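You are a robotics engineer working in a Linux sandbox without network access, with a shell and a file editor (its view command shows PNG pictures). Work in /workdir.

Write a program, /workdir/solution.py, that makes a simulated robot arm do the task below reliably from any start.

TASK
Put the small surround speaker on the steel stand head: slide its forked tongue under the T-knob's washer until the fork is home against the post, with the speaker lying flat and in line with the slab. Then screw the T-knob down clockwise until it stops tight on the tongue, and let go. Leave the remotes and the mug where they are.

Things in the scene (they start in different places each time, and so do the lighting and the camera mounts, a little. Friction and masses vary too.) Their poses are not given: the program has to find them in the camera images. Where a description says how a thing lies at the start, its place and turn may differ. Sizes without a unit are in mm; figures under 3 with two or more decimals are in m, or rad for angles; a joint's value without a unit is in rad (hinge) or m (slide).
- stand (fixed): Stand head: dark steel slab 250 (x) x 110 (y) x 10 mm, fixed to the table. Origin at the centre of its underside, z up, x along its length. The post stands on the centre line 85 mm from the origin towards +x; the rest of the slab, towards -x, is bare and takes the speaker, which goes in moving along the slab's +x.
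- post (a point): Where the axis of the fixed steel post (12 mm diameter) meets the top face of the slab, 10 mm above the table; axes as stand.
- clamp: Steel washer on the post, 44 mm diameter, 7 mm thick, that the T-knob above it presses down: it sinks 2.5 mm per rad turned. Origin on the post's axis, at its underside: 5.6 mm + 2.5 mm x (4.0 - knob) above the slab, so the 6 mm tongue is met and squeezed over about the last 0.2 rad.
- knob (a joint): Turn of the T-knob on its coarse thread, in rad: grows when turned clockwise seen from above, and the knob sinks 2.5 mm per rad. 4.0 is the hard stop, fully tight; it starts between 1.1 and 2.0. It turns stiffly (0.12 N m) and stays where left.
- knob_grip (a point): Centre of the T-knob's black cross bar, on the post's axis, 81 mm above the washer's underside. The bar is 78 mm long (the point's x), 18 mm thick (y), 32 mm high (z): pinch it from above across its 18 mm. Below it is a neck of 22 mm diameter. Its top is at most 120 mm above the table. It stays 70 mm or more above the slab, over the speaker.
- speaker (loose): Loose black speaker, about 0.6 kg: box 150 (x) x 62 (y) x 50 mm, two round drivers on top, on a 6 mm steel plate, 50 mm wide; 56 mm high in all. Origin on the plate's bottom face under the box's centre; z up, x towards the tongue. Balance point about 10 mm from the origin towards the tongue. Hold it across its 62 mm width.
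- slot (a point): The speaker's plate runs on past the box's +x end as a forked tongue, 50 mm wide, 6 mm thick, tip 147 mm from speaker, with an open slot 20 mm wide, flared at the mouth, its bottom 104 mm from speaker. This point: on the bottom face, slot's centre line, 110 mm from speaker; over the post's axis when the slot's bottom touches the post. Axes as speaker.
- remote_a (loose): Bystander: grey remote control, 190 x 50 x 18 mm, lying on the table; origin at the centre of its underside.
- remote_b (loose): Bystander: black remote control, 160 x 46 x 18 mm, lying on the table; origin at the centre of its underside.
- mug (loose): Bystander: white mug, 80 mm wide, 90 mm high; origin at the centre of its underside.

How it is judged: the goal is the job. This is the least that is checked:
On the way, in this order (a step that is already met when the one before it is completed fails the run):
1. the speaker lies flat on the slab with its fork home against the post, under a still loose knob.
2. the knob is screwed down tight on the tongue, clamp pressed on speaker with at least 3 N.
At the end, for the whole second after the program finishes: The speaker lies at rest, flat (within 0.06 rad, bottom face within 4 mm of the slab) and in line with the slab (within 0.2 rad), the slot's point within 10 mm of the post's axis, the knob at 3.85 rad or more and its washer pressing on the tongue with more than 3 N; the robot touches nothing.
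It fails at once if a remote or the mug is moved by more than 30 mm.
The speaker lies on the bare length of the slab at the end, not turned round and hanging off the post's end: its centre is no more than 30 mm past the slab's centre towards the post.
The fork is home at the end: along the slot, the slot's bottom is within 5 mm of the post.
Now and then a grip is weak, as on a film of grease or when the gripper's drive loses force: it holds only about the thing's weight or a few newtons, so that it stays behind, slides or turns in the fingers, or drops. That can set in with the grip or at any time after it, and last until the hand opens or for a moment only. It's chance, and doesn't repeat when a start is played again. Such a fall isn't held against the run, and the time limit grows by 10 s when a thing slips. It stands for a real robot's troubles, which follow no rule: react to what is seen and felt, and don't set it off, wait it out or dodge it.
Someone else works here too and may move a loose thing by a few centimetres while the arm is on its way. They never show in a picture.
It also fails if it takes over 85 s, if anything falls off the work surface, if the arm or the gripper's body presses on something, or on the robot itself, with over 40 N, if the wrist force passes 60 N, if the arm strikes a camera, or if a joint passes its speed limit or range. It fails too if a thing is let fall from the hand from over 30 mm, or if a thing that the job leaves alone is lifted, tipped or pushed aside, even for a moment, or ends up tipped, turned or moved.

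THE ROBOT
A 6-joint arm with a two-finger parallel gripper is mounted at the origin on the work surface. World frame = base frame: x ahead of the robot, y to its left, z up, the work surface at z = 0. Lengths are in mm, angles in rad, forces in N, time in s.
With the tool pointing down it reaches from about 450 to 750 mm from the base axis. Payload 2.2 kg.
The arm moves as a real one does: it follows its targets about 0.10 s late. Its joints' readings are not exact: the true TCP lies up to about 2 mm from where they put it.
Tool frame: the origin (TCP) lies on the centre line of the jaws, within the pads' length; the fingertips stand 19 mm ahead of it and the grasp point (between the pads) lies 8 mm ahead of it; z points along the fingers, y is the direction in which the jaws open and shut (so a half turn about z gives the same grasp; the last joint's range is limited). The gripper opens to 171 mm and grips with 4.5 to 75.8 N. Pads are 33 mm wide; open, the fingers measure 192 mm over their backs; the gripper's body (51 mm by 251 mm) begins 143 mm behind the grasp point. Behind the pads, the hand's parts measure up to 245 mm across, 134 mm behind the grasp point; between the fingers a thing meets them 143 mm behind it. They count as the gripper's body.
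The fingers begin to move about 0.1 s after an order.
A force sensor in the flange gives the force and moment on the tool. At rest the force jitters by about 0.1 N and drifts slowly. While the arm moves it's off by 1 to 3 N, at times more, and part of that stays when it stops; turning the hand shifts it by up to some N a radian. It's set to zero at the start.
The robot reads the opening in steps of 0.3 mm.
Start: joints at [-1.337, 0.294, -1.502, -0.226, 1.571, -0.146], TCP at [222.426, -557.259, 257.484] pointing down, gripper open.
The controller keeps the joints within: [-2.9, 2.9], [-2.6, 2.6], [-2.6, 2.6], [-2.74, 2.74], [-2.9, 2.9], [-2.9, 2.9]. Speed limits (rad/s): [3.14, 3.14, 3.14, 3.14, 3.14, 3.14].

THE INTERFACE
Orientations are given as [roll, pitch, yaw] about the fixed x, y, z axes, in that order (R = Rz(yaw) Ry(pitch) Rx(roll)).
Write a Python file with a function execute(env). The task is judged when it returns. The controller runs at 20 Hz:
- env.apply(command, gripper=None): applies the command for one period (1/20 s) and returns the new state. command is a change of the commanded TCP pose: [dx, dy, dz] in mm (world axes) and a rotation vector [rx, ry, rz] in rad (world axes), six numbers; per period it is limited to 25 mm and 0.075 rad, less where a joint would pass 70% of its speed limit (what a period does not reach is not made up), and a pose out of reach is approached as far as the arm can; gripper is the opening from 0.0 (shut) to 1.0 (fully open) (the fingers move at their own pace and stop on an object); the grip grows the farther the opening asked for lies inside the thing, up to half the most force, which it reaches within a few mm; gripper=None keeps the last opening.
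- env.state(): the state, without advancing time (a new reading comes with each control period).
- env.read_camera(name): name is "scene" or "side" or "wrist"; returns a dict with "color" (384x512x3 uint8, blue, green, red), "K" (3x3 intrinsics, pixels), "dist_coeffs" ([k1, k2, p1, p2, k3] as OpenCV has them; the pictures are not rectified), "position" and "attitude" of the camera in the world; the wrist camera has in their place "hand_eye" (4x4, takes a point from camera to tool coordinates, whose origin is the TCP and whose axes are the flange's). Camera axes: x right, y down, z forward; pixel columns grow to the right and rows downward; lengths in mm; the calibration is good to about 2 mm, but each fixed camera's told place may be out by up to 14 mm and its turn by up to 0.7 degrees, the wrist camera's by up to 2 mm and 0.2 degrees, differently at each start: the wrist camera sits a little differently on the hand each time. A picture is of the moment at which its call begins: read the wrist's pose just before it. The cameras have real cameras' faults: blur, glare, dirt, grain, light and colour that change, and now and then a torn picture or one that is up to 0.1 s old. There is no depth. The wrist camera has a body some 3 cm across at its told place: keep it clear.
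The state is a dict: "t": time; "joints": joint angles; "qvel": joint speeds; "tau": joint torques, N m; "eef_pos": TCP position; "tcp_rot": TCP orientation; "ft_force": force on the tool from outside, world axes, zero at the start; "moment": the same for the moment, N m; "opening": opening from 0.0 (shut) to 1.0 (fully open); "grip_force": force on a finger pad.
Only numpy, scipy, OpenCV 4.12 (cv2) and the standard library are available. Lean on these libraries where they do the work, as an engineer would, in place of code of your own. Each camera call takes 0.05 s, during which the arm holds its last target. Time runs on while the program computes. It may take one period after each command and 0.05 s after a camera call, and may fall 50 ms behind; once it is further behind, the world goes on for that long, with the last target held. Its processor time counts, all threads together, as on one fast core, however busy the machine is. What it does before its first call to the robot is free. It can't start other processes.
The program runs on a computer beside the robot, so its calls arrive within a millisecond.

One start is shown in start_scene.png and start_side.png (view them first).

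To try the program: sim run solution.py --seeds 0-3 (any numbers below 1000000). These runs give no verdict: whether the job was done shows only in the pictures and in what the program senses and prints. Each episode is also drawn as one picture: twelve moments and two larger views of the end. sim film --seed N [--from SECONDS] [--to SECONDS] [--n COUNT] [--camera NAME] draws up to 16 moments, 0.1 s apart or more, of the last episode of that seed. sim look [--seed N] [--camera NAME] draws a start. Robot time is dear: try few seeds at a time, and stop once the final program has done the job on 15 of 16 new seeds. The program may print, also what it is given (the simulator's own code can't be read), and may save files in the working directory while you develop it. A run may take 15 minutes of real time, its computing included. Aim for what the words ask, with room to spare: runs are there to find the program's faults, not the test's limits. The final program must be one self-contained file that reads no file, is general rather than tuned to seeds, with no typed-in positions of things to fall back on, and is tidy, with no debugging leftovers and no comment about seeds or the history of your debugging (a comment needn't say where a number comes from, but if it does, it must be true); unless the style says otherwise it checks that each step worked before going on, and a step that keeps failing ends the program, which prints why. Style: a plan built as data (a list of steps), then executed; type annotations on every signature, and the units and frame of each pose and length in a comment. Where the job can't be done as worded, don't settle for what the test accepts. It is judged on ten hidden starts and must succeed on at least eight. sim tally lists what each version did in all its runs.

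View /workdir/start_scene.png

View /workdir/start_side.png

```bash
cd /workdir; ls -la; sim --help; sim run --help; sim look --help; sim film --help; nproc; python3 -V
```

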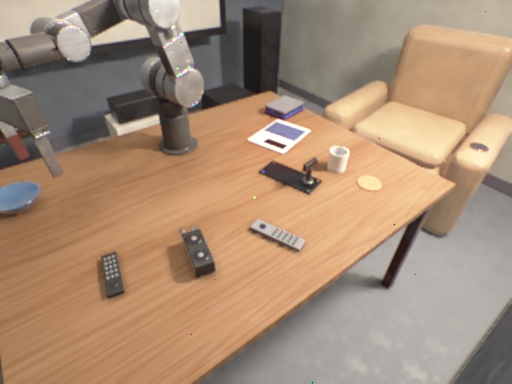

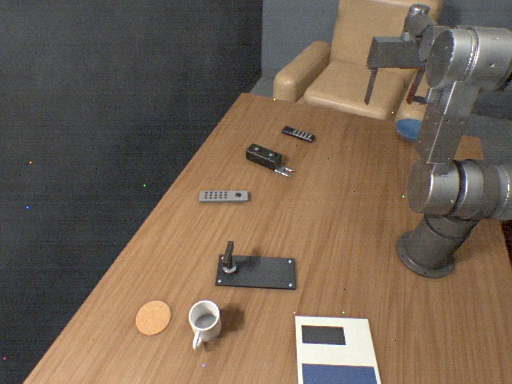

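```text
total 556
drwxr-xr-x  3 agent agent   4096 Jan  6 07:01 .
drwxr-xr-x 23 root  root    4096 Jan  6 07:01 ..
drwxr-xr-x  2 agent agent   4096 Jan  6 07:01 pics
-rw-r--r--  1 agent agent 219929 Jan  1  1970 start_scene.png
-rw-r--r--  1 agent agent 333329 Jan  1  1970 start_side.png
usage: sim [-h] {run,look,film,tally} ...

positional arguments:
  {run,look,film,tally}

options:
  -h, --help            show this help message and exit
usage: sim run [-h] [--seeds SEEDS] [--film] program

positional arguments:
  program

options:
  -h, --help     show this help message and exit
  --seeds SEEDS
  --film
usage: sim look [-h] [--seed SEED] [--camera CAMERA]

options:
  -h, --help       show this help message and exit
  --seed SEED
  --camera CAMERA
usage: sim film [-h] [--seed SEED] [--from START] [--to STOP] [--n N]
                [--camera CAMERA]

options:
  -h, --help       show this help message and exit
  --seed SEED
  --from START
  --to STOP
  --n N
  --camera CAMERA
4
Python 3.13.15
```

```bash
cd /workdir; ls pics; for s in 1 2 3 4; do sim look --seed $s; done; sim look --seed 1 --camera wrist; sim look --seed 1 --camera side; ls pics; sim tally; python3 -c "import cv2, scipy, numpy; print(cv2.__version__, scipy.__version__, numpy.__version__)"; python3 -c "import matplotlib"
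```

```text
picture: /workdir/pics/look_1.png
picture: /workdir/pics/look_2.png
picture: /workdir/pics/look_3.png
picture: /workdir/pics/look_4.png
picture: /workdir/pics/look_5.png
picture: /workdir/pics/look_6.png
look_1.png
look_2.png
look_3.png
look_4.png
look_5.png
look_6.png
no runs yet
4.12.0 1.16.1 2.3.5
Traceback (most recent call last):
  File "<string>", line 1, in <module>
    import matplotlib
ModuleNotFoundError: No module named 'matplotlib'
```

View /workdir/pics/look_1.png

View /workdir/pics/look_2.png

View /workdir/pics/look_3.png

View /workdir/pics/look_4.png

View /workdir/pics/look_5.png

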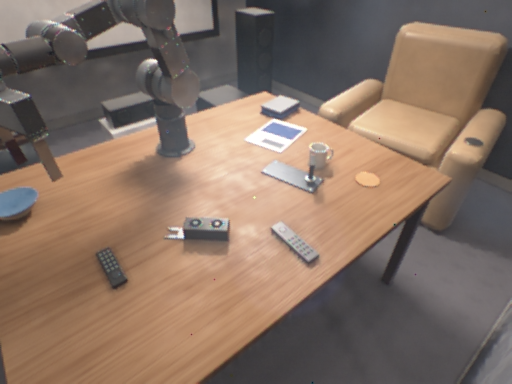

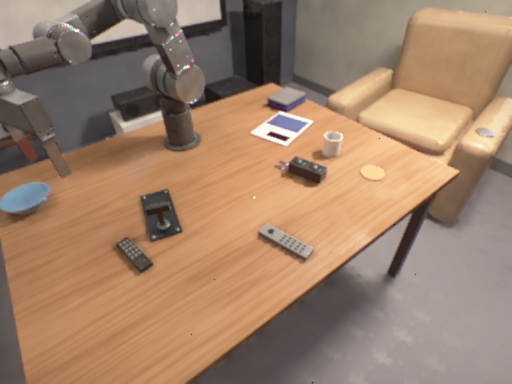

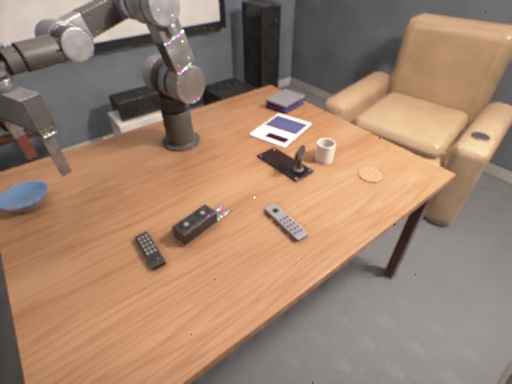

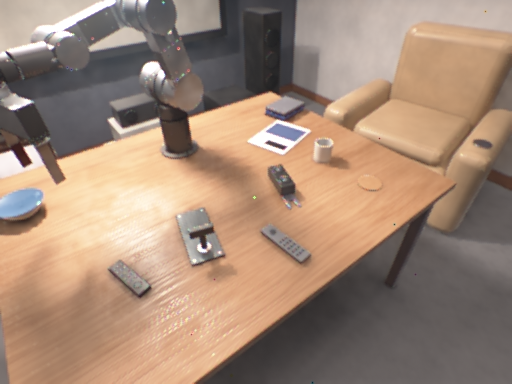

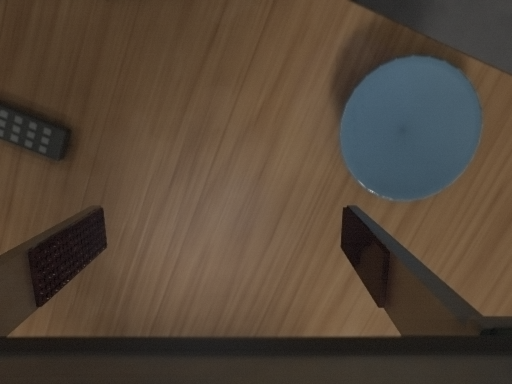

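```bash
mkdir -p /workdir/dev /workdir/data; cd /workdir; cat > dev/probe0.py <<'E'
import numpy as np, pickle, time
np.set_printoptions(precision=4, suppress=True)
def execute(env):
    s=env.state(); print(s)
    d={}
    for n in ("scene","side","wrist"):
        c=env.read_camera(n); d[n]=c
        print(n,{k:v for k,v in c.items() if k!="color"})
    print(env.state())
    print([a for a in dir(env) if not a.startswith('_')])
    pickle.dump(d,open("/workdir/data/p0.pkl","wb"))
E
sim run dev/probe0.py --seeds 0; ls data pics
```

```text
seed 0: ran (1.45 s)
  peaks (forces smoothed over 0.04 s; joint_speed as a share of its limit): {'wrist_N': 0.32, 'joint_speed': 0.0}
  printed:
    {'t': 0.0, 'joints': array([-1.3374,  0.3021, -1.5123, -0.2202,  1.5709, -0.1464]), 'qvel': array([-0.0017,  0.0039, -0.0089,  0.0031, -0.0046,  0.0001]), 'tau': array([ -0.0167, -43.4938,  27.6336,  -6.3392,  -0.0355,   0.0068]), 'eef_pos': array([ 221.0486, -551.5372,  246.6467]), 'tcp_rot': array([-3.1381,  0.0232, -1.191 ]), 'ft_force': array([0., 0., 0.]), 'moment': array([-0.    , -0.0005,  0.0003]), 'grip_force': 0.0, 'opening': 1.0003266830008166}
    scene {'K': array([[313.576,   0.   , 259.348],
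           [  0.   , 313.208, 194.332],
           [  0.   ,   0.   ,   1.   ]]), 'dist_coeffs': array([-0.0529,  0.0582,  0.0001,  0.0002, -0.0191]), 'position': array([1271.3344, -510.8065,  828.402 ]), 'attitude': array([-2.2877, -0.0045,  0.9015])}
    side {'K': array([[313.048,   0.   , 253.236],
           [  0.   , 312.592, 189.604],
           [  0.   ,   0.   ,   1.   ]]), 'dist_coeffs': array([-0.0538,  0.0624,  0.0001,  0.0006, -0.0206]), 'position': array([359.7603, 742.8672, 907.7098]), 'attitude': array([-2.3833, -0.018 , -2.779 ])}
    wrist {'K': array([[345.0453,   0.    , 255.5   ],
           [  0.    , 347.0933, 191.5   ],
           [  0.    ,   0.    ,   1.    ]]), 'dist_coeffs': array([-0.0659,  0.06  ,  0.    ,  0.    ,  0.    ]), 'hand_eye': array([[  -0.0001,   -0.9744,   -0.225 ,   79.002 ],
           [   1.    ,   -0.0001,   -0.0001,   21.5794],
           [   0.    ,   -0.225 ,    0.9744, -220.0815],
           [   0.    ,    0.    ,    0.    ,    1.    ]])}
    {'t': 0.15, 'joints': array([-1.3373,  0.302 , -1.5122, -0.2203,  1.5709, -0.1463]), 'qvel': array([-0.0038,  0.0038, -0.002 , -0.0007, -0.001 , -0.0003]), 'tau': array([ -0.0205, -43.5352,  27.642 ,  -6.2982,  -0.0231,   0.0064]), 'eef_pos': array([ 221.0921, -551.6049,  246.7748]), 'tcp_rot': array([-3.1381,  0.0229, -1.191 ]), 'ft_force': array([ 0.0522, -0.0254,  0.2578]), 'moment': array([-0.0088, -0.0098, -0.0057]), 'grip_force': 0.0, 'opening': 1.0003266830008166}
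    ['IKError', 'apply', 'read_camera', 'state']
1 run
data:
p0.pkl

pics:
look_1.png
look_2.png
look_3.png
look_4.png
look_5.png
look_6.png
```

```bash
cd /workdir; for s in 10 11 12 13 14 15 16 17 18 19 20 21 22 23 24 25; do sim look --seed $s --camera side; done | tail -1
cat > dev/tile.py <<'E'
import cv2,numpy as np,pickle
from scipy.spatial.transform import Rotation as Ro
c=pickle.load(open('data/p0.pkl','rb'))['side']
R=Ro.from_euler('xyz',c['attitude']).as_matrix()
xs=np.arange(1000,100,-3.);ys=np.arange(600,-600,-3.)
X,Y=np.meshgrid(xs,ys,indexing='ij');P=np.stack([X,Y,0*X],-1).reshape(-1,3)
uv=cv2.projectPoints((P-c['position'])@R,np.zeros(3),np.zeros(3),c['K'],c['dist_coeffs'])[0].reshape(*X.shape,2).astype('f4')
ims=[cv2.remap(cv2.imread(f'pics/look_{i}.png'),uv,None,cv2.INTER_LINEAR) for i in range(7,23)]
cv2.imwrite('dev/t.png',np.vstack([np.hstack(ims[i*4:i*4+4]) for i in range(4)]))
E
python3 dev/tile.py
```

View /workdir/dev/t.png

```text
picture: /workdir/pics/look_22.png
```

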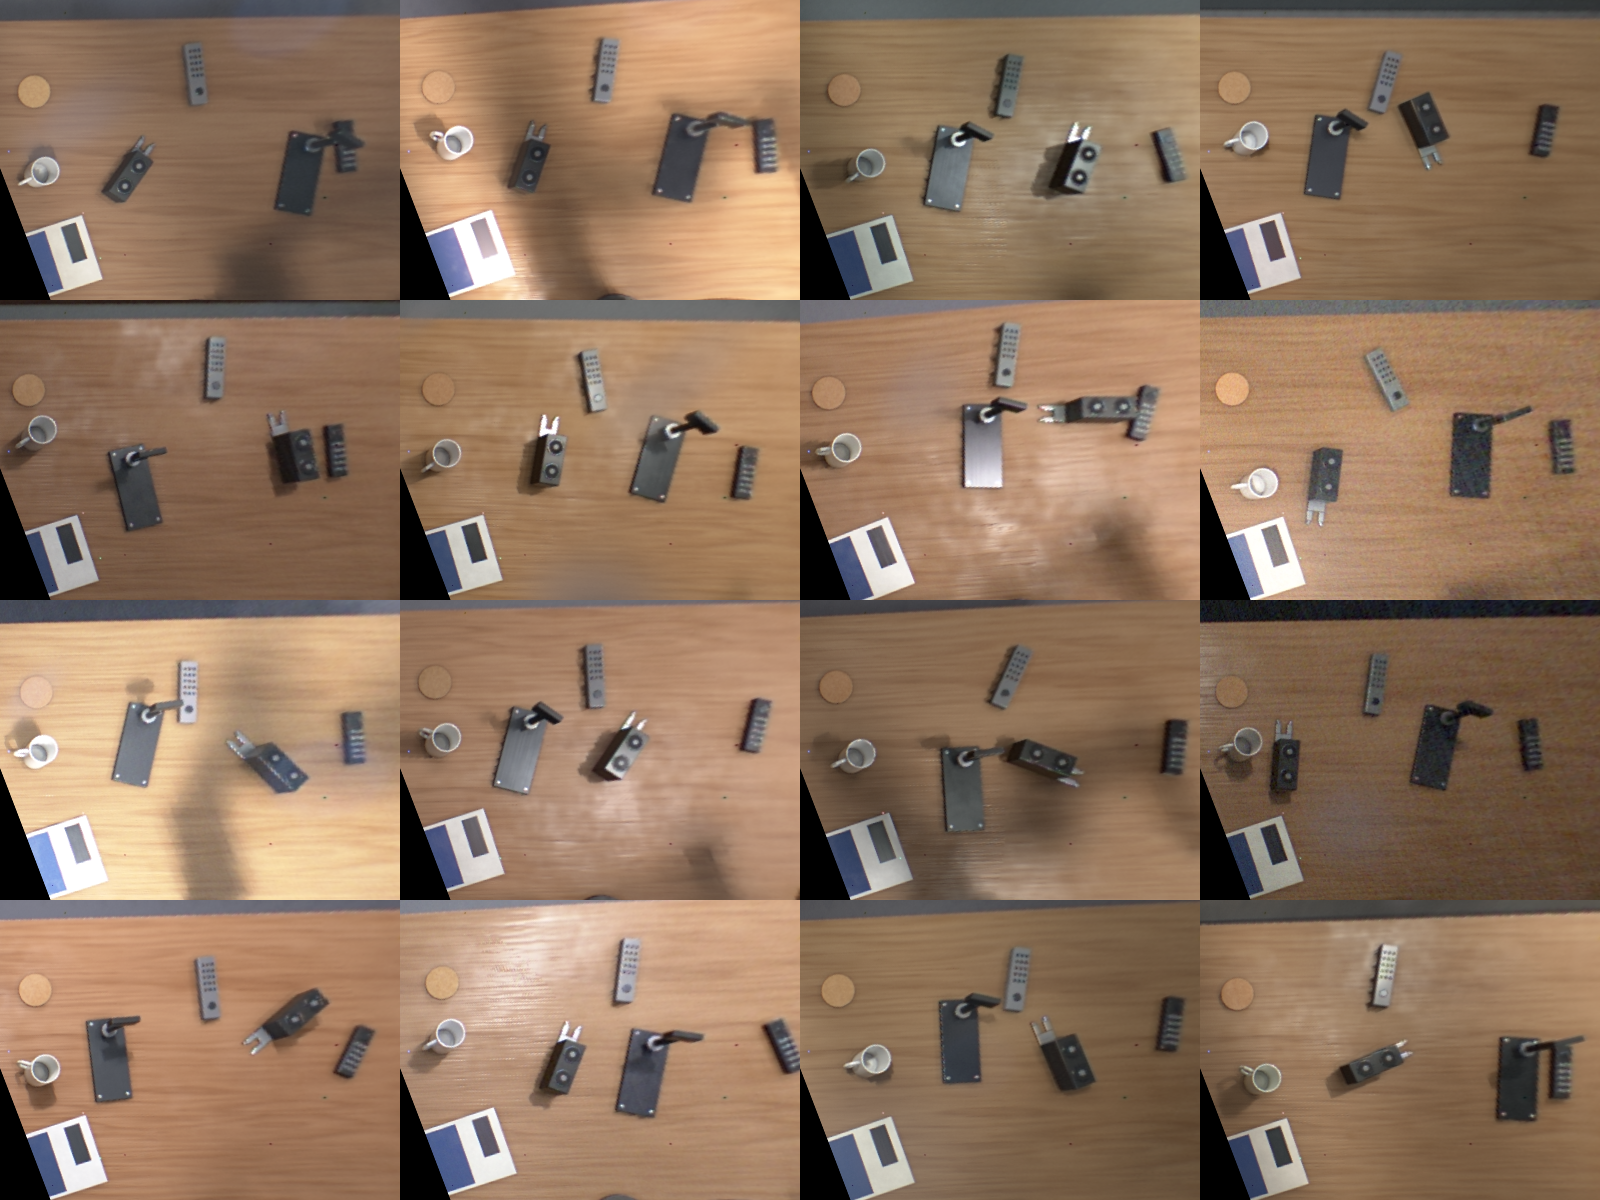

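```bash
cd /workdir; cat > dev/probe1.py <<'E'
import numpy as np, pickle, time
from scipy.spatial.transform import Rotation as Ro
np.set_printoptions(precision=3, suppress=True)
def down(y): return Ro.from_euler('xyz',[np.pi,0,y])
def execute(env):
    s=env.state(); log=[]; shots=[]
    cp=s['eef_pos'].copy(); cr=Ro.from_euler('xyz',s['tcp_rot'])
    def shot(n):
        s=env.state(); shots.append((n,s,env.read_camera(n)))
    def move(p,yaw,v=350,g=None):
        nonlocal cp,cr
        d=np.array(p)-cp; r=(down(yaw)*cr.inv()).as_rotvec()
        n=int(max(np.linalg.norm(d)/v,np.linalg.norm(r)/1.0,.3)*1.5*20)
        u=np.linspace(0,1,n+1);u=np.diff(u*u*(3-2*u))
        for k in u:
            s=env.apply(np.r_[d*k,r*k],g); cp=cp+d*k; cr=Ro.from_rotvec(r*k)*cr; log.append((cp,cr.as_rotvec(),s))
        for k in range(8):
            s=env.apply(np.zeros(6),g); log.append((cp,cr.as_rotvec(),s))
        print(round(s['t'],2),p,s['eef_pos']-cp,(Ro.from_euler('xyz',s['tcp_rot'])*cr.inv()).as_rotvec(),s['joints'],s['ft_force'],s['moment'])
    shot('scene');shot('side')
    move([520,-220,300],0);shot('wrist')
    move([540,0,300],0);shot('wrist')
    move([520,220,300],0);shot('wrist');shot('scene');shot('side')
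    move([520,220,170],0);shot('wrist')
    move([380,120,170],0.3);shot('wrist')
    move([520,-220,170],0);shot('wrist')
    pickle.dump((log,shots),open(f"/workdir/data/p1_{time.time():.0f}.pkl","wb"))
E
sim run dev/probe1.py --seeds 16-17; ls data pics | head -50
```

```text
seed 16: ran (10.7 s)
  peaks (forces smoothed over 0.04 s; joint_speed as a share of its limit): {'wrist_N': 4.04, 'joint_speed': 0.38}; upsets: ['speaker was moved 20 mm at 8.4 s']
  printed:
    2.4 [520, -220, 300] [ 1.203 -5.67  10.92 ] [-0.003 -0.023 -0.   ] [-0.568  0.146 -1.515 -0.112  1.581 -0.568] [3.174 2.358 0.349] [ 0.14  -0.097  0.025]
    3.75 [540, 0, 300] [ 1.193 -6.254 10.895] [-0.004 -0.023 -0.001] [-0.174  0.061 -1.612 -0.125  1.571 -0.173] [3.7   2.462 0.412] [ 0.14  -0.113  0.031]
    5.1 [520, 220, 300] [ 1.473 -6.244 10.539] [-0.004 -0.023 -0.001] [ 0.238  0.136 -1.528 -0.114  1.562  0.239] [3.552 2.138 0.045] [ 0.15  -0.102  0.034]
    6.2 [520, 220, 170] [ 2.544 -5.665 12.731] [-0.003 -0.027 -0.   ] [ 0.239  0.264 -1.846 -0.564  1.562  0.239] [ 3.41   2.42  -0.043] [ 0.158 -0.102  0.033]
    7.35 [380, 120, 170] [ 1.216 -5.444 10.477] [ 0.004 -0.022  0.001] [ 0.069 -0.281 -2.391 -0.562  1.573 -0.232] [4.078 3.444 0.432] [ 0.177 -0.128  0.058]
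    9.35 [520, -220, 170] [ 1.101 -5.531 10.475] [-0.003 -0.023  0.   ] [-0.568  0.276 -1.835 -0.561  1.581 -0.568] [3.445 2.745 0.194] [ 0.167 -0.1    0.028]
seed 17: ran (10.7 s)
  peaks (forces smoothed over 0.04 s; joint_speed as a share of its limit): {'wrist_N': 4.04, 'joint_speed': 0.38}
  printed:
    2.4 [520, -220, 300] [ 1.248 -5.683 10.954] [-0.003 -0.023  0.   ] [-0.568  0.146 -1.515 -0.112  1.581 -0.568] [-2.274 -1.796 -0.066] [ 0.119 -0.04  -0.061]
    3.75 [540, 0, 300] [ 1.2   -6.278 10.876] [-0.004 -0.023 -0.001] [-0.174  0.061 -1.612 -0.125  1.571 -0.173] [-1.391 -2.041  0.605] [ 0.111 -0.012 -0.036]
    5.1 [520, 220, 300] [ 1.509 -6.26  10.56 ] [-0.004 -0.023 -0.001] [ 0.238  0.136 -1.528 -0.114  1.562  0.239] [-1.908 -1.601  0.131] [ 0.119 -0.03  -0.053]
    6.2 [520, 220, 170] [ 2.558 -5.678 12.711] [-0.003 -0.027 -0.   ] [ 0.239  0.264 -1.846 -0.565  1.562  0.239] [-2.043 -1.625  0.113] [ 0.09  -0.023 -0.059]
    7.35 [380, 120, 170] [ 1.255 -5.471 10.506] [ 0.004 -0.022  0.001] [ 0.069 -0.281 -2.391 -0.562  1.573 -0.232] [-1.462 -2.319  0.23 ] [ 0.122 -0.025 -0.062]
    9.35 [520, -220, 170] [ 1.143 -5.562 10.508] [-0.003 -0.023  0.   ] [-0.568  0.276 -1.835 -0.561  1.581 -0.568] [-1.886 -1.616 -0.128] [ 0.091 -0.029 -0.054]
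seed 16 drawn, picture: /workdir/pics/film_3_16.png
seed 17 drawn, picture: /workdir/pics/film_3_17.png
2 run
data:
p0.pkl
p1_1799219019.pkl

pics:
film_3_16.png
film_3_17.png
look_1.png
look_10.png
look_11.png
look_12.png
look_13.png
look_14.png
look_15.png
look_16.png
look_17.png
look_18.png
look_19.png
look_2.png
look_20.png
look_21.png
look_22.png
look_3.png
look_4.png
look_5.png
look_6.png
look_7.png
look_8.png
look_9.png
```

```bash
cd /workdir; cat > dev/a1.py <<'E'
import pickle,numpy as np,cv2,glob
from scipy.spatial.transform import Rotation as Ro
np.set_printoptions(precision=3,suppress=True,linewidth=200)
log,shots=pickle.load(open(glob.glob('data/p1_*')[0],'rb'))
off=np.array([222.426, -557.259, 257.484])-np.array([ 221.0486, -551.5372,  246.6467])
for cp,cr,s in log[:75:2]+log[95:122]: print(round(s['t'],2),cp+off,s['eef_pos']-cp-off,s['tcp_rot'],s['ft_force'])
ims=[c['color'] for n,s,c in shots if n=='wrist']
cv2.imwrite('dev/t.png',np.vstack([np.hstack(ims[:3]),np.hstack(ims[3:])]))
E
python3 dev/a1.py
```

View /workdir/dev/t.png

View /workdir/pics/film_3_16.png

```text
0.15 [ 223.043 -556.549  257.551] [ -1.927   4.937 -10.757] [-3.138  0.023 -1.191] [-0.058 -0.333  0.543]
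0.25 [ 227.728 -551.353  258.388] [ -6.26    0.43  -11.406] [-3.138  0.023 -1.188] [-1.155 -1.245 -0.87 ]
0.35 [ 236.598 -541.518  259.972] [-9.74  -6.408 -8.005] [-3.14   0.013 -1.168] [-0.065 -1.067  0.021]
0.45 [ 249.128 -527.623  262.21 ] [-12.466 -11.562  -5.072] [-3.141  0.006 -1.131] [ 0.152 -2.24   0.67 ]
0.55 [ 264.797 -510.248  265.009] [-14.76  -15.002  -4.051] [-3.14   0.002 -1.079] [-1.006 -1.125  0.663]
0.65 [ 283.08  -489.973  268.274] [-16.951 -17.979  -3.716] [-3.14  -0.001 -1.016] [-0.426 -1.495 -0.398]
0.75 [ 303.456 -467.378  271.914] [-18.765 -20.414  -3.609] [-3.14  -0.004 -0.943] [ 0.051 -2.092 -0.046]
0.85 [ 325.401 -443.043  275.833] [-20.251 -22.006  -3.662] [-3.14  -0.006 -0.861] [-0.397 -0.434 -0.652]
0.95 [ 348.391 -417.548  279.94 ] [-21.222 -23.075  -3.609] [-3.14  -0.009 -0.774] [ 0.162 -1.179  0.07 ]
1.05 [ 371.905 -391.474  284.14 ] [-21.781 -23.616  -3.509] [-3.14  -0.011 -0.682] [-0.791 -0.403  0.78 ]
1.15 [ 395.419 -365.399  288.34 ] [-21.807 -23.56   -3.351] [-3.14  -0.013 -0.588] [-1.413 -0.473  0.325]
1.25 [ 418.41  -339.904  292.446] [-21.709 -22.486  -3.976] [-3.14  -0.014 -0.495] [-1.16  -2.256 -0.391]
1.35 [ 440.354 -315.57   296.366] [-20.988 -21.209  -4.081] [-3.14  -0.015 -0.404] [-2.358 -2.055  0.625]
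1.45 [ 460.73  -292.975  300.005] [-19.383 -19.704  -2.701] [ 3.141 -0.019 -0.316] [-2.233 -0.834 -0.039]
1.55 [ 479.013 -272.7    303.271] [-17.552 -17.431  -2.413] [ 3.141 -0.021 -0.236] [-1.796 -1.342  0.328]
1.65 [ 494.682 -255.325  306.069] [-15.209 -14.575  -2.274] [ 3.14  -0.021 -0.163] [-1.632 -1.527  0.385]
1.75 [ 507.213 -241.429  308.307] [-12.273 -11.253  -1.84 ] [ 3.14  -0.022 -0.102] [-1.096 -0.726 -0.367]
1.85 [ 516.082 -231.594  309.891] [-8.845 -7.307 -1.382] [ 3.139 -0.023 -0.052] [-0.615 -2.073 -0.467]
1.95 [ 520.767 -226.398  310.728] [-4.797 -3.328 -0.71 ] [ 3.139 -0.023 -0.019] [-1.47  -1.051  0.483]
2.05 [ 521.377 -225.722  310.837] [-0.915  0.122 -0.186] [ 3.139 -0.023 -0.002] [-1.708 -2.109  0.241]
2.15 [ 521.377 -225.722  310.837] [-0.423  0.211 -0.284] [ 3.138 -0.023 -0.   ] [-2.284 -2.376  0.005]
2.25 [ 521.377 -225.722  310.837] [-0.276  0.301 -0.072] [ 3.138 -0.023  0.   ] [-2.208 -1.781  0.039]
2.35 [ 521.377 -225.722  310.837] [-0.181  0.036  0.166] [ 3.138 -0.024  0.   ] [-2.056 -1.839  0.143]
2.5 [ 521.556 -223.76   310.837] [-0.322 -2.     0.008] [ 3.138 -0.023 -0.   ] [-2.144 -1.866  0.074]
2.6 [ 522.859 -209.426  310.837] [ -1.515 -14.604  -0.2  ] [ 3.137 -0.022 -0.003] [-2.051 -4.893  0.755]
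2.7 [ 525.15  -184.227  310.837] [ -2.752 -24.399  -1.307] [ 3.139 -0.02  -0.003] [-2.912 -3.653  0.659]
2.8 [ 528.099 -151.785  310.837] [ -3.003 -30.714  -0.537] [ 3.139 -0.022 -0.002] [-1.831 -2.668  0.307]
2.9 [ 531.377 -115.722  310.837] [ -3.101 -33.908   0.152] [ 3.139 -0.023 -0.001] [-2.055 -2.633  0.233]
3.0 [534.656 -79.659 310.837] [ -3.067 -33.647   0.494] [ 3.139 -0.024  0.   ] [-0.799 -1.913  0.023]
3.1 [537.605 -47.217 310.837] [ -2.758 -29.997   0.766] [ 3.139 -0.024  0.001] [-1.066  0.429  0.492]
3.2 [539.896 -22.018 310.837] [ -2.245 -22.876   0.759] [ 3.139 -0.024  0.003] [-2.553  0.337  0.635]
3.3 [541.199  -7.683 310.837] [ -1.861 -12.195   0.602] [ 3.14  -0.024  0.004] [-1.514 -0.203 -0.226]
3.4 [541.377  -5.722 310.837] [-0.943 -0.501  0.412] [ 3.14  -0.024  0.005] [-1.795 -0.157  0.739]
3.5 [541.377  -5.722 310.837] [-0.475  0.356  0.214] [ 3.138 -0.023  0.002] [-1.487 -2.23   0.64 ]
3.6 [541.377  -5.722 310.837] [-0.363 -0.096 -0.013] [ 3.138 -0.023  0.   ] [-1.496 -2.02   0.389]
3.7 [541.377  -5.722 310.837] [-0.214 -0.505  0.027] [ 3.138 -0.023 -0.   ] [-1.629 -2.076  0.469]
3.85 [541.199  -3.76  310.837] [ 0.038 -2.6    0.034] [ 3.138 -0.023 -0.001] [-1.34  -2.189  0.6  ]
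3.95 [539.896  10.574 310.837] [  1.422 -14.686   0.003] [ 3.137 -0.023 -0.004] [-0.737 -5.037  0.208]
5.0 [521.377 214.278 310.837] [ 0.037 -0.57  -0.486] [ 3.137 -0.023 -0.001] [-1.63  -1.998 -0.248]
5.05 [521.377 214.278 310.837] [ 0.054 -0.579 -0.395] [ 3.137 -0.023 -0.001] [-1.778 -2.001 -0.197]
5.1 [521.377 214.278 310.837] [ 0.132 -0.538 -0.278] [ 3.138 -0.023 -0.001] [-1.908 -1.601  0.131]
5.3 [521.377 214.278 307.81 ] [ 0.172 -0.577  2.889] [ 3.138 -0.023 -0.001] [-2.062 -1.787 -0.215]
5.35 [521.377 214.278 299.507] [ 0.586 -0.436 11.26 ] [ 3.138 -0.025 -0.001] [-2.242 -1.702  0.759]
5.4 [521.377 214.278 287.103] [ 2.202 -0.105 22.514] [ 3.14  -0.032 -0.001] [-1.977 -1.582  4.246]
5.45 [521.377 214.278 271.769] [ 3.599  0.43  32.082] [ 3.141 -0.038 -0.   ] [-1.474 -1.385  5.525]
5.5 [521.377 214.278 254.677] [ 3.744  0.397 37.06 ] [ 3.141 -0.038 -0.001] [-0.32  -0.896  3.473]
5.55 [521.377 214.278 236.998] [ 2.917  0.16  38.076] [ 3.14  -0.035 -0.001] [-1.793 -2.115  2.405]
5.6 [521.377 214.278 219.906] [ 1.922 -0.045 36.593] [ 3.14  -0.031 -0.001] [-1.698 -1.607  1.473]
5.65 [521.377 214.278 204.571] [ 1.123 -0.271 33.229] [ 3.139 -0.027 -0.001] [-2.051 -1.396 -0.694]
5.7 [521.377 214.278 192.167] [ 0.364 -0.502 27.74 ] [ 3.138 -0.024 -0.001] [-1.984 -1.646 -0.651]
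5.75 [521.377 214.278 183.865] [-0.466 -0.701 19.967] [ 3.137 -0.021 -0.001] [-1.92  -0.878 -1.578]
5.8 [521.377 214.278 180.837] [-1.491 -1.007  9.732] [ 3.136 -0.017 -0.001] [-1.898 -1.709 -2.345]
5.85 [521.377 214.278 180.837] [-2.584 -1.326  0.489] [ 3.135 -0.013 -0.001] [-2.124 -1.398 -3.21 ]
5.9 [521.377 214.278 180.837] [-2.942 -1.352 -3.454] [ 3.135 -0.012 -0.001] [-2.191 -2.126 -2.952]
5.95 [521.377 214.278 180.837] [-1.512 -0.986 -2.373] [ 3.136 -0.017 -0.001] [-2.147 -1.767 -0.782]
6.0 [521.377 214.278 180.837] [ 0.723 -0.354  0.611] [ 3.138 -0.024 -0.001] [-0.476 -1.417  1.799]
6.05 [521.377 214.278 180.837] [ 1.429 -0.088  1.855] [ 3.139 -0.027 -0.   ] [-1.253 -1.109  1.4  ]
6.1 [521.377 214.278 180.837] [ 1.178 -0.038  1.847] [ 3.139 -0.027 -0.   ] [-1.944 -1.332 -0.003]
6.15 [521.377 214.278 180.837] [1.112 0.033 1.786] [ 3.139 -0.027 -0.   ] [-2.005 -1.4   -0.012]
6.2 [521.377 214.278 180.837] [1.181 0.044 1.874] [ 3.139 -0.027 -0.   ] [-2.043 -1.625  0.113]
6.3 [519.337 212.82  180.837] [2.996 1.548 1.656] [ 3.139 -0.026  0.   ] [-1.857 -1.506  0.325]
6.35 [513.622 208.739 180.837] [7.862 5.366 1.099] [ 3.139 -0.025  0.002] [ 0.017 -0.604  0.68 ]
6.4 [504.847 202.471 180.837] [13.468  9.957  0.088] [ 3.139 -0.024  0.01 ] [ 0.66  -0.685 -0.063]
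6.45 [493.622 194.453 180.837] [18.53  13.665 -0.791] [ 3.138 -0.022  0.024] [ 0.758 -0.81   0.004]
6.5 [480.561 185.124 180.837] [22.627 16.57  -1.077] [ 3.138 -0.021  0.043] [-0.365 -1.205 -0.546]
```

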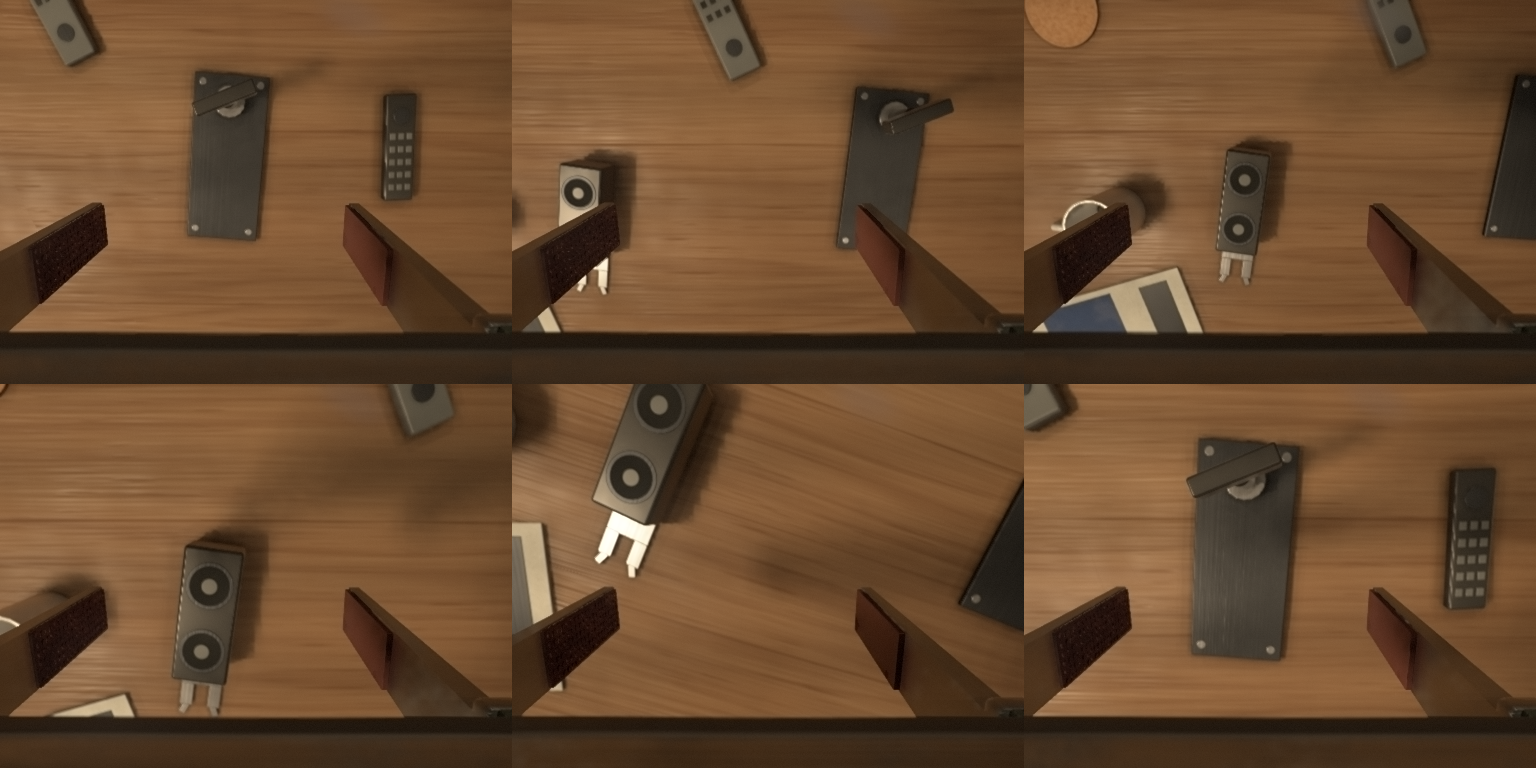

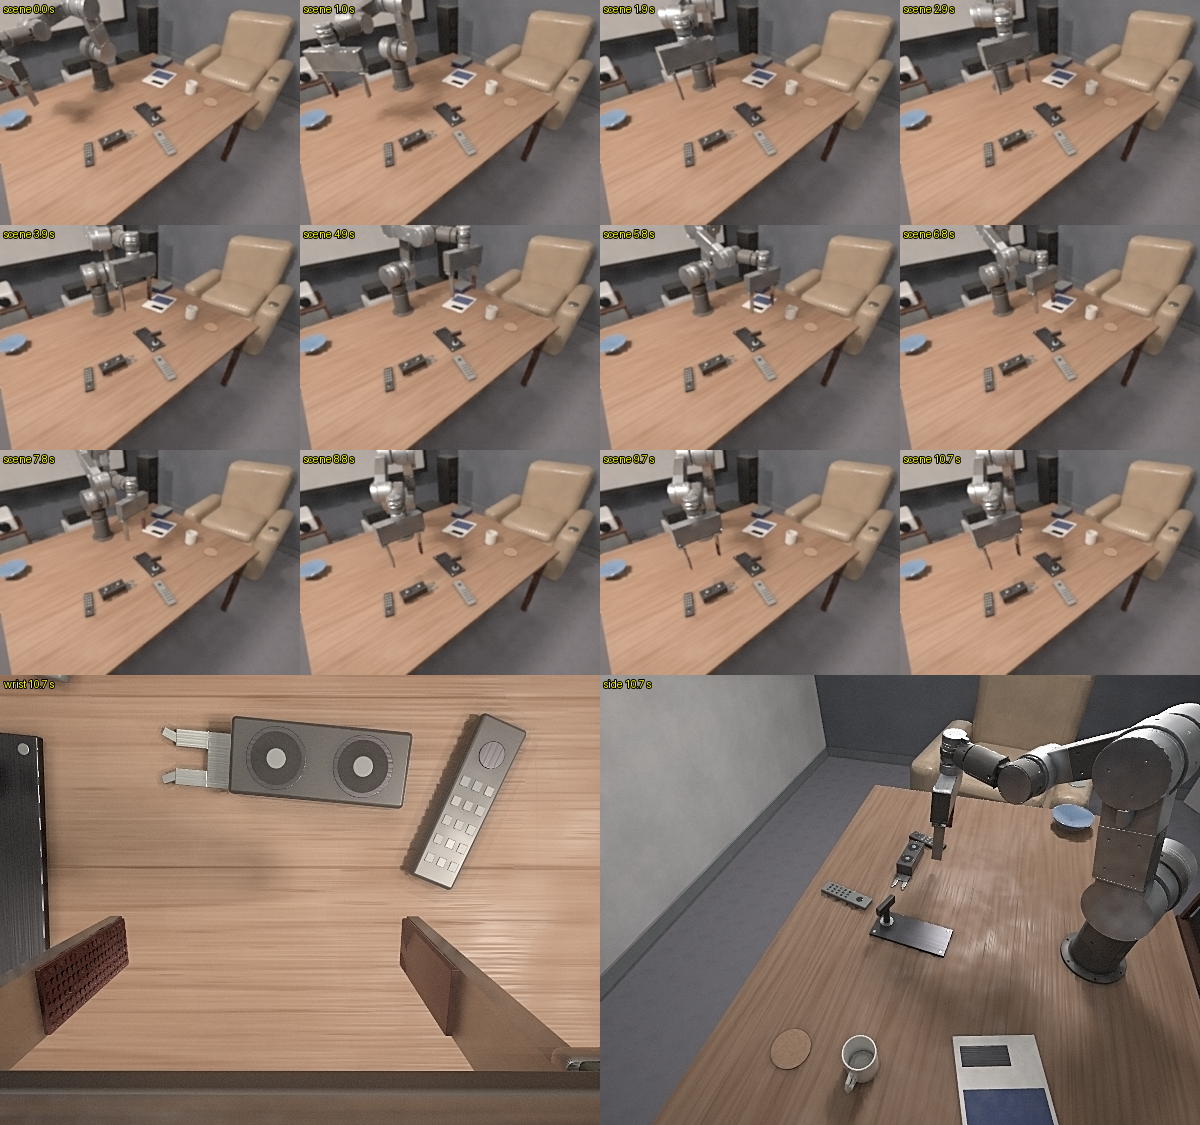

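```bash
cd /workdir; cat > dev/a2.py <<'E'
import pickle,numpy as np,cv2,glob
from scipy.spatial.transform import Rotation as Ro
from scipy.optimize import least_squares
np.set_printoptions(precision=3,suppress=True,linewidth=200)
log,shots=pickle.load(open(glob.glob('data/p1_*')[0],'rb'))
W=[(s,c) for n,s,c in shots if n=='wrist']
def rect(s,c,cx,cy,z,hw,hh,res):
    T=np.eye(4);T[:3,:3]=Ro.from_euler('xyz',s['tcp_rot']).as_matrix();T[:3,3]=s['eef_pos'];T=T@c['hand_eye']
    X,Y=np.meshgrid(np.arange(cx+hh,cx-hh,-res),np.arange(cy+hw,cy-hw,-res),indexing='ij');P=np.stack([X,Y,0*X+z],-1).reshape(-1,3)
    uv=cv2.projectPoints((P-T[:3,3])@T[:3,:3],np.zeros(3),np.zeros(3),c['K'],c['dist_coeffs'])[0].reshape(*X.shape,2).astype('f4')
    return cv2.convertScaleAbs(cv2.remap(c['color'],uv,None,cv2.INTER_CUBIC),alpha=1.6)
ims=[rect(*W[3],500,250,56,65,140,1/3),rect(*W[4],470,250,6,65,140,1/3),rect(*W[5],580,-215,10,80,140,1/3)]
cv2.imwrite('dev/t.png',np.hstack(ims))
Q=np.array([s['joints'] for _,_,s in log]);P=np.array([s['eef_pos'] for _,_,s in log]);RR=Ro.from_euler('xyz',[s['tcp_rot'] for _,_,s in log]).as_matrix()
for q,p in list(zip(Q,P))[::25]:
    c,s=np.cos(q[0]),np.sin(q[0]);print(q,c*p[0]+s*p[1],-s*p[0]+c*p[1],p[2])
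def f(x):
    c,s=np.cos(Q[:,0]),np.sin(Q[:,0]);W=P-x[5]*RR[:,:,2]
    r=c*W[:,0]+s*W[:,1];l=-s*W[:,0]+c*W[:,1];a=Q[:,1];b=Q[:,1]-Q[:,2];d=b+Q[:,3]
    return np.r_[x[1]*np.sin(a)+x[2]*np.sin(b)+x[3]*np.sin(d)-r,x[0]+x[1]*np.cos(a)+x[2]*np.cos(b)+x[3]*np.cos(d)-W[:,2],l-x[4]]
r=least_squares(f,[200,400,370,100,88,300]);print(r.x,np.abs(r.fun).max())
E
python3 dev/a2.py
```

View /workdir/dev/t.png

```text
[-1.337  0.302 -1.512 -0.22   1.571 -0.146] 587.8058279311464 87.47712034814808 246.79415282667017
[-0.813  0.066 -1.656 -0.166  1.579 -0.454] 531.4856035617772 89.86509212402908 294.7706064310703
[-0.54   0.132 -1.534 -0.114  1.579 -0.537] 555.2874839658007 89.88917630398245 309.53022602455627
[-0.159  0.06  -1.613 -0.126  1.57  -0.154] 533.9734940060872 87.25191753233376 310.73935613053476
[ 0.238  0.135 -1.54  -0.135  1.561  0.239] 559.3232864366151 84.63591559913135 309.61775923970436
[ 0.167  0.008 -2.15  -0.61   1.567  0.012] 470.8702229124654 86.28282607283728 181.5057152831752
[-0.145 -0.206 -2.338 -0.583  1.576 -0.37 ] 407.71261716750433 88.92238360312089 180.84170917018858
[-0.568  0.276 -1.835 -0.561  1.581 -0.568] 560.6485454352116 90.3722797427456 180.2675518442168
[319.22 314.66 287.18 222.44  87.45 298.57] 3.410605131648481e-13
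```

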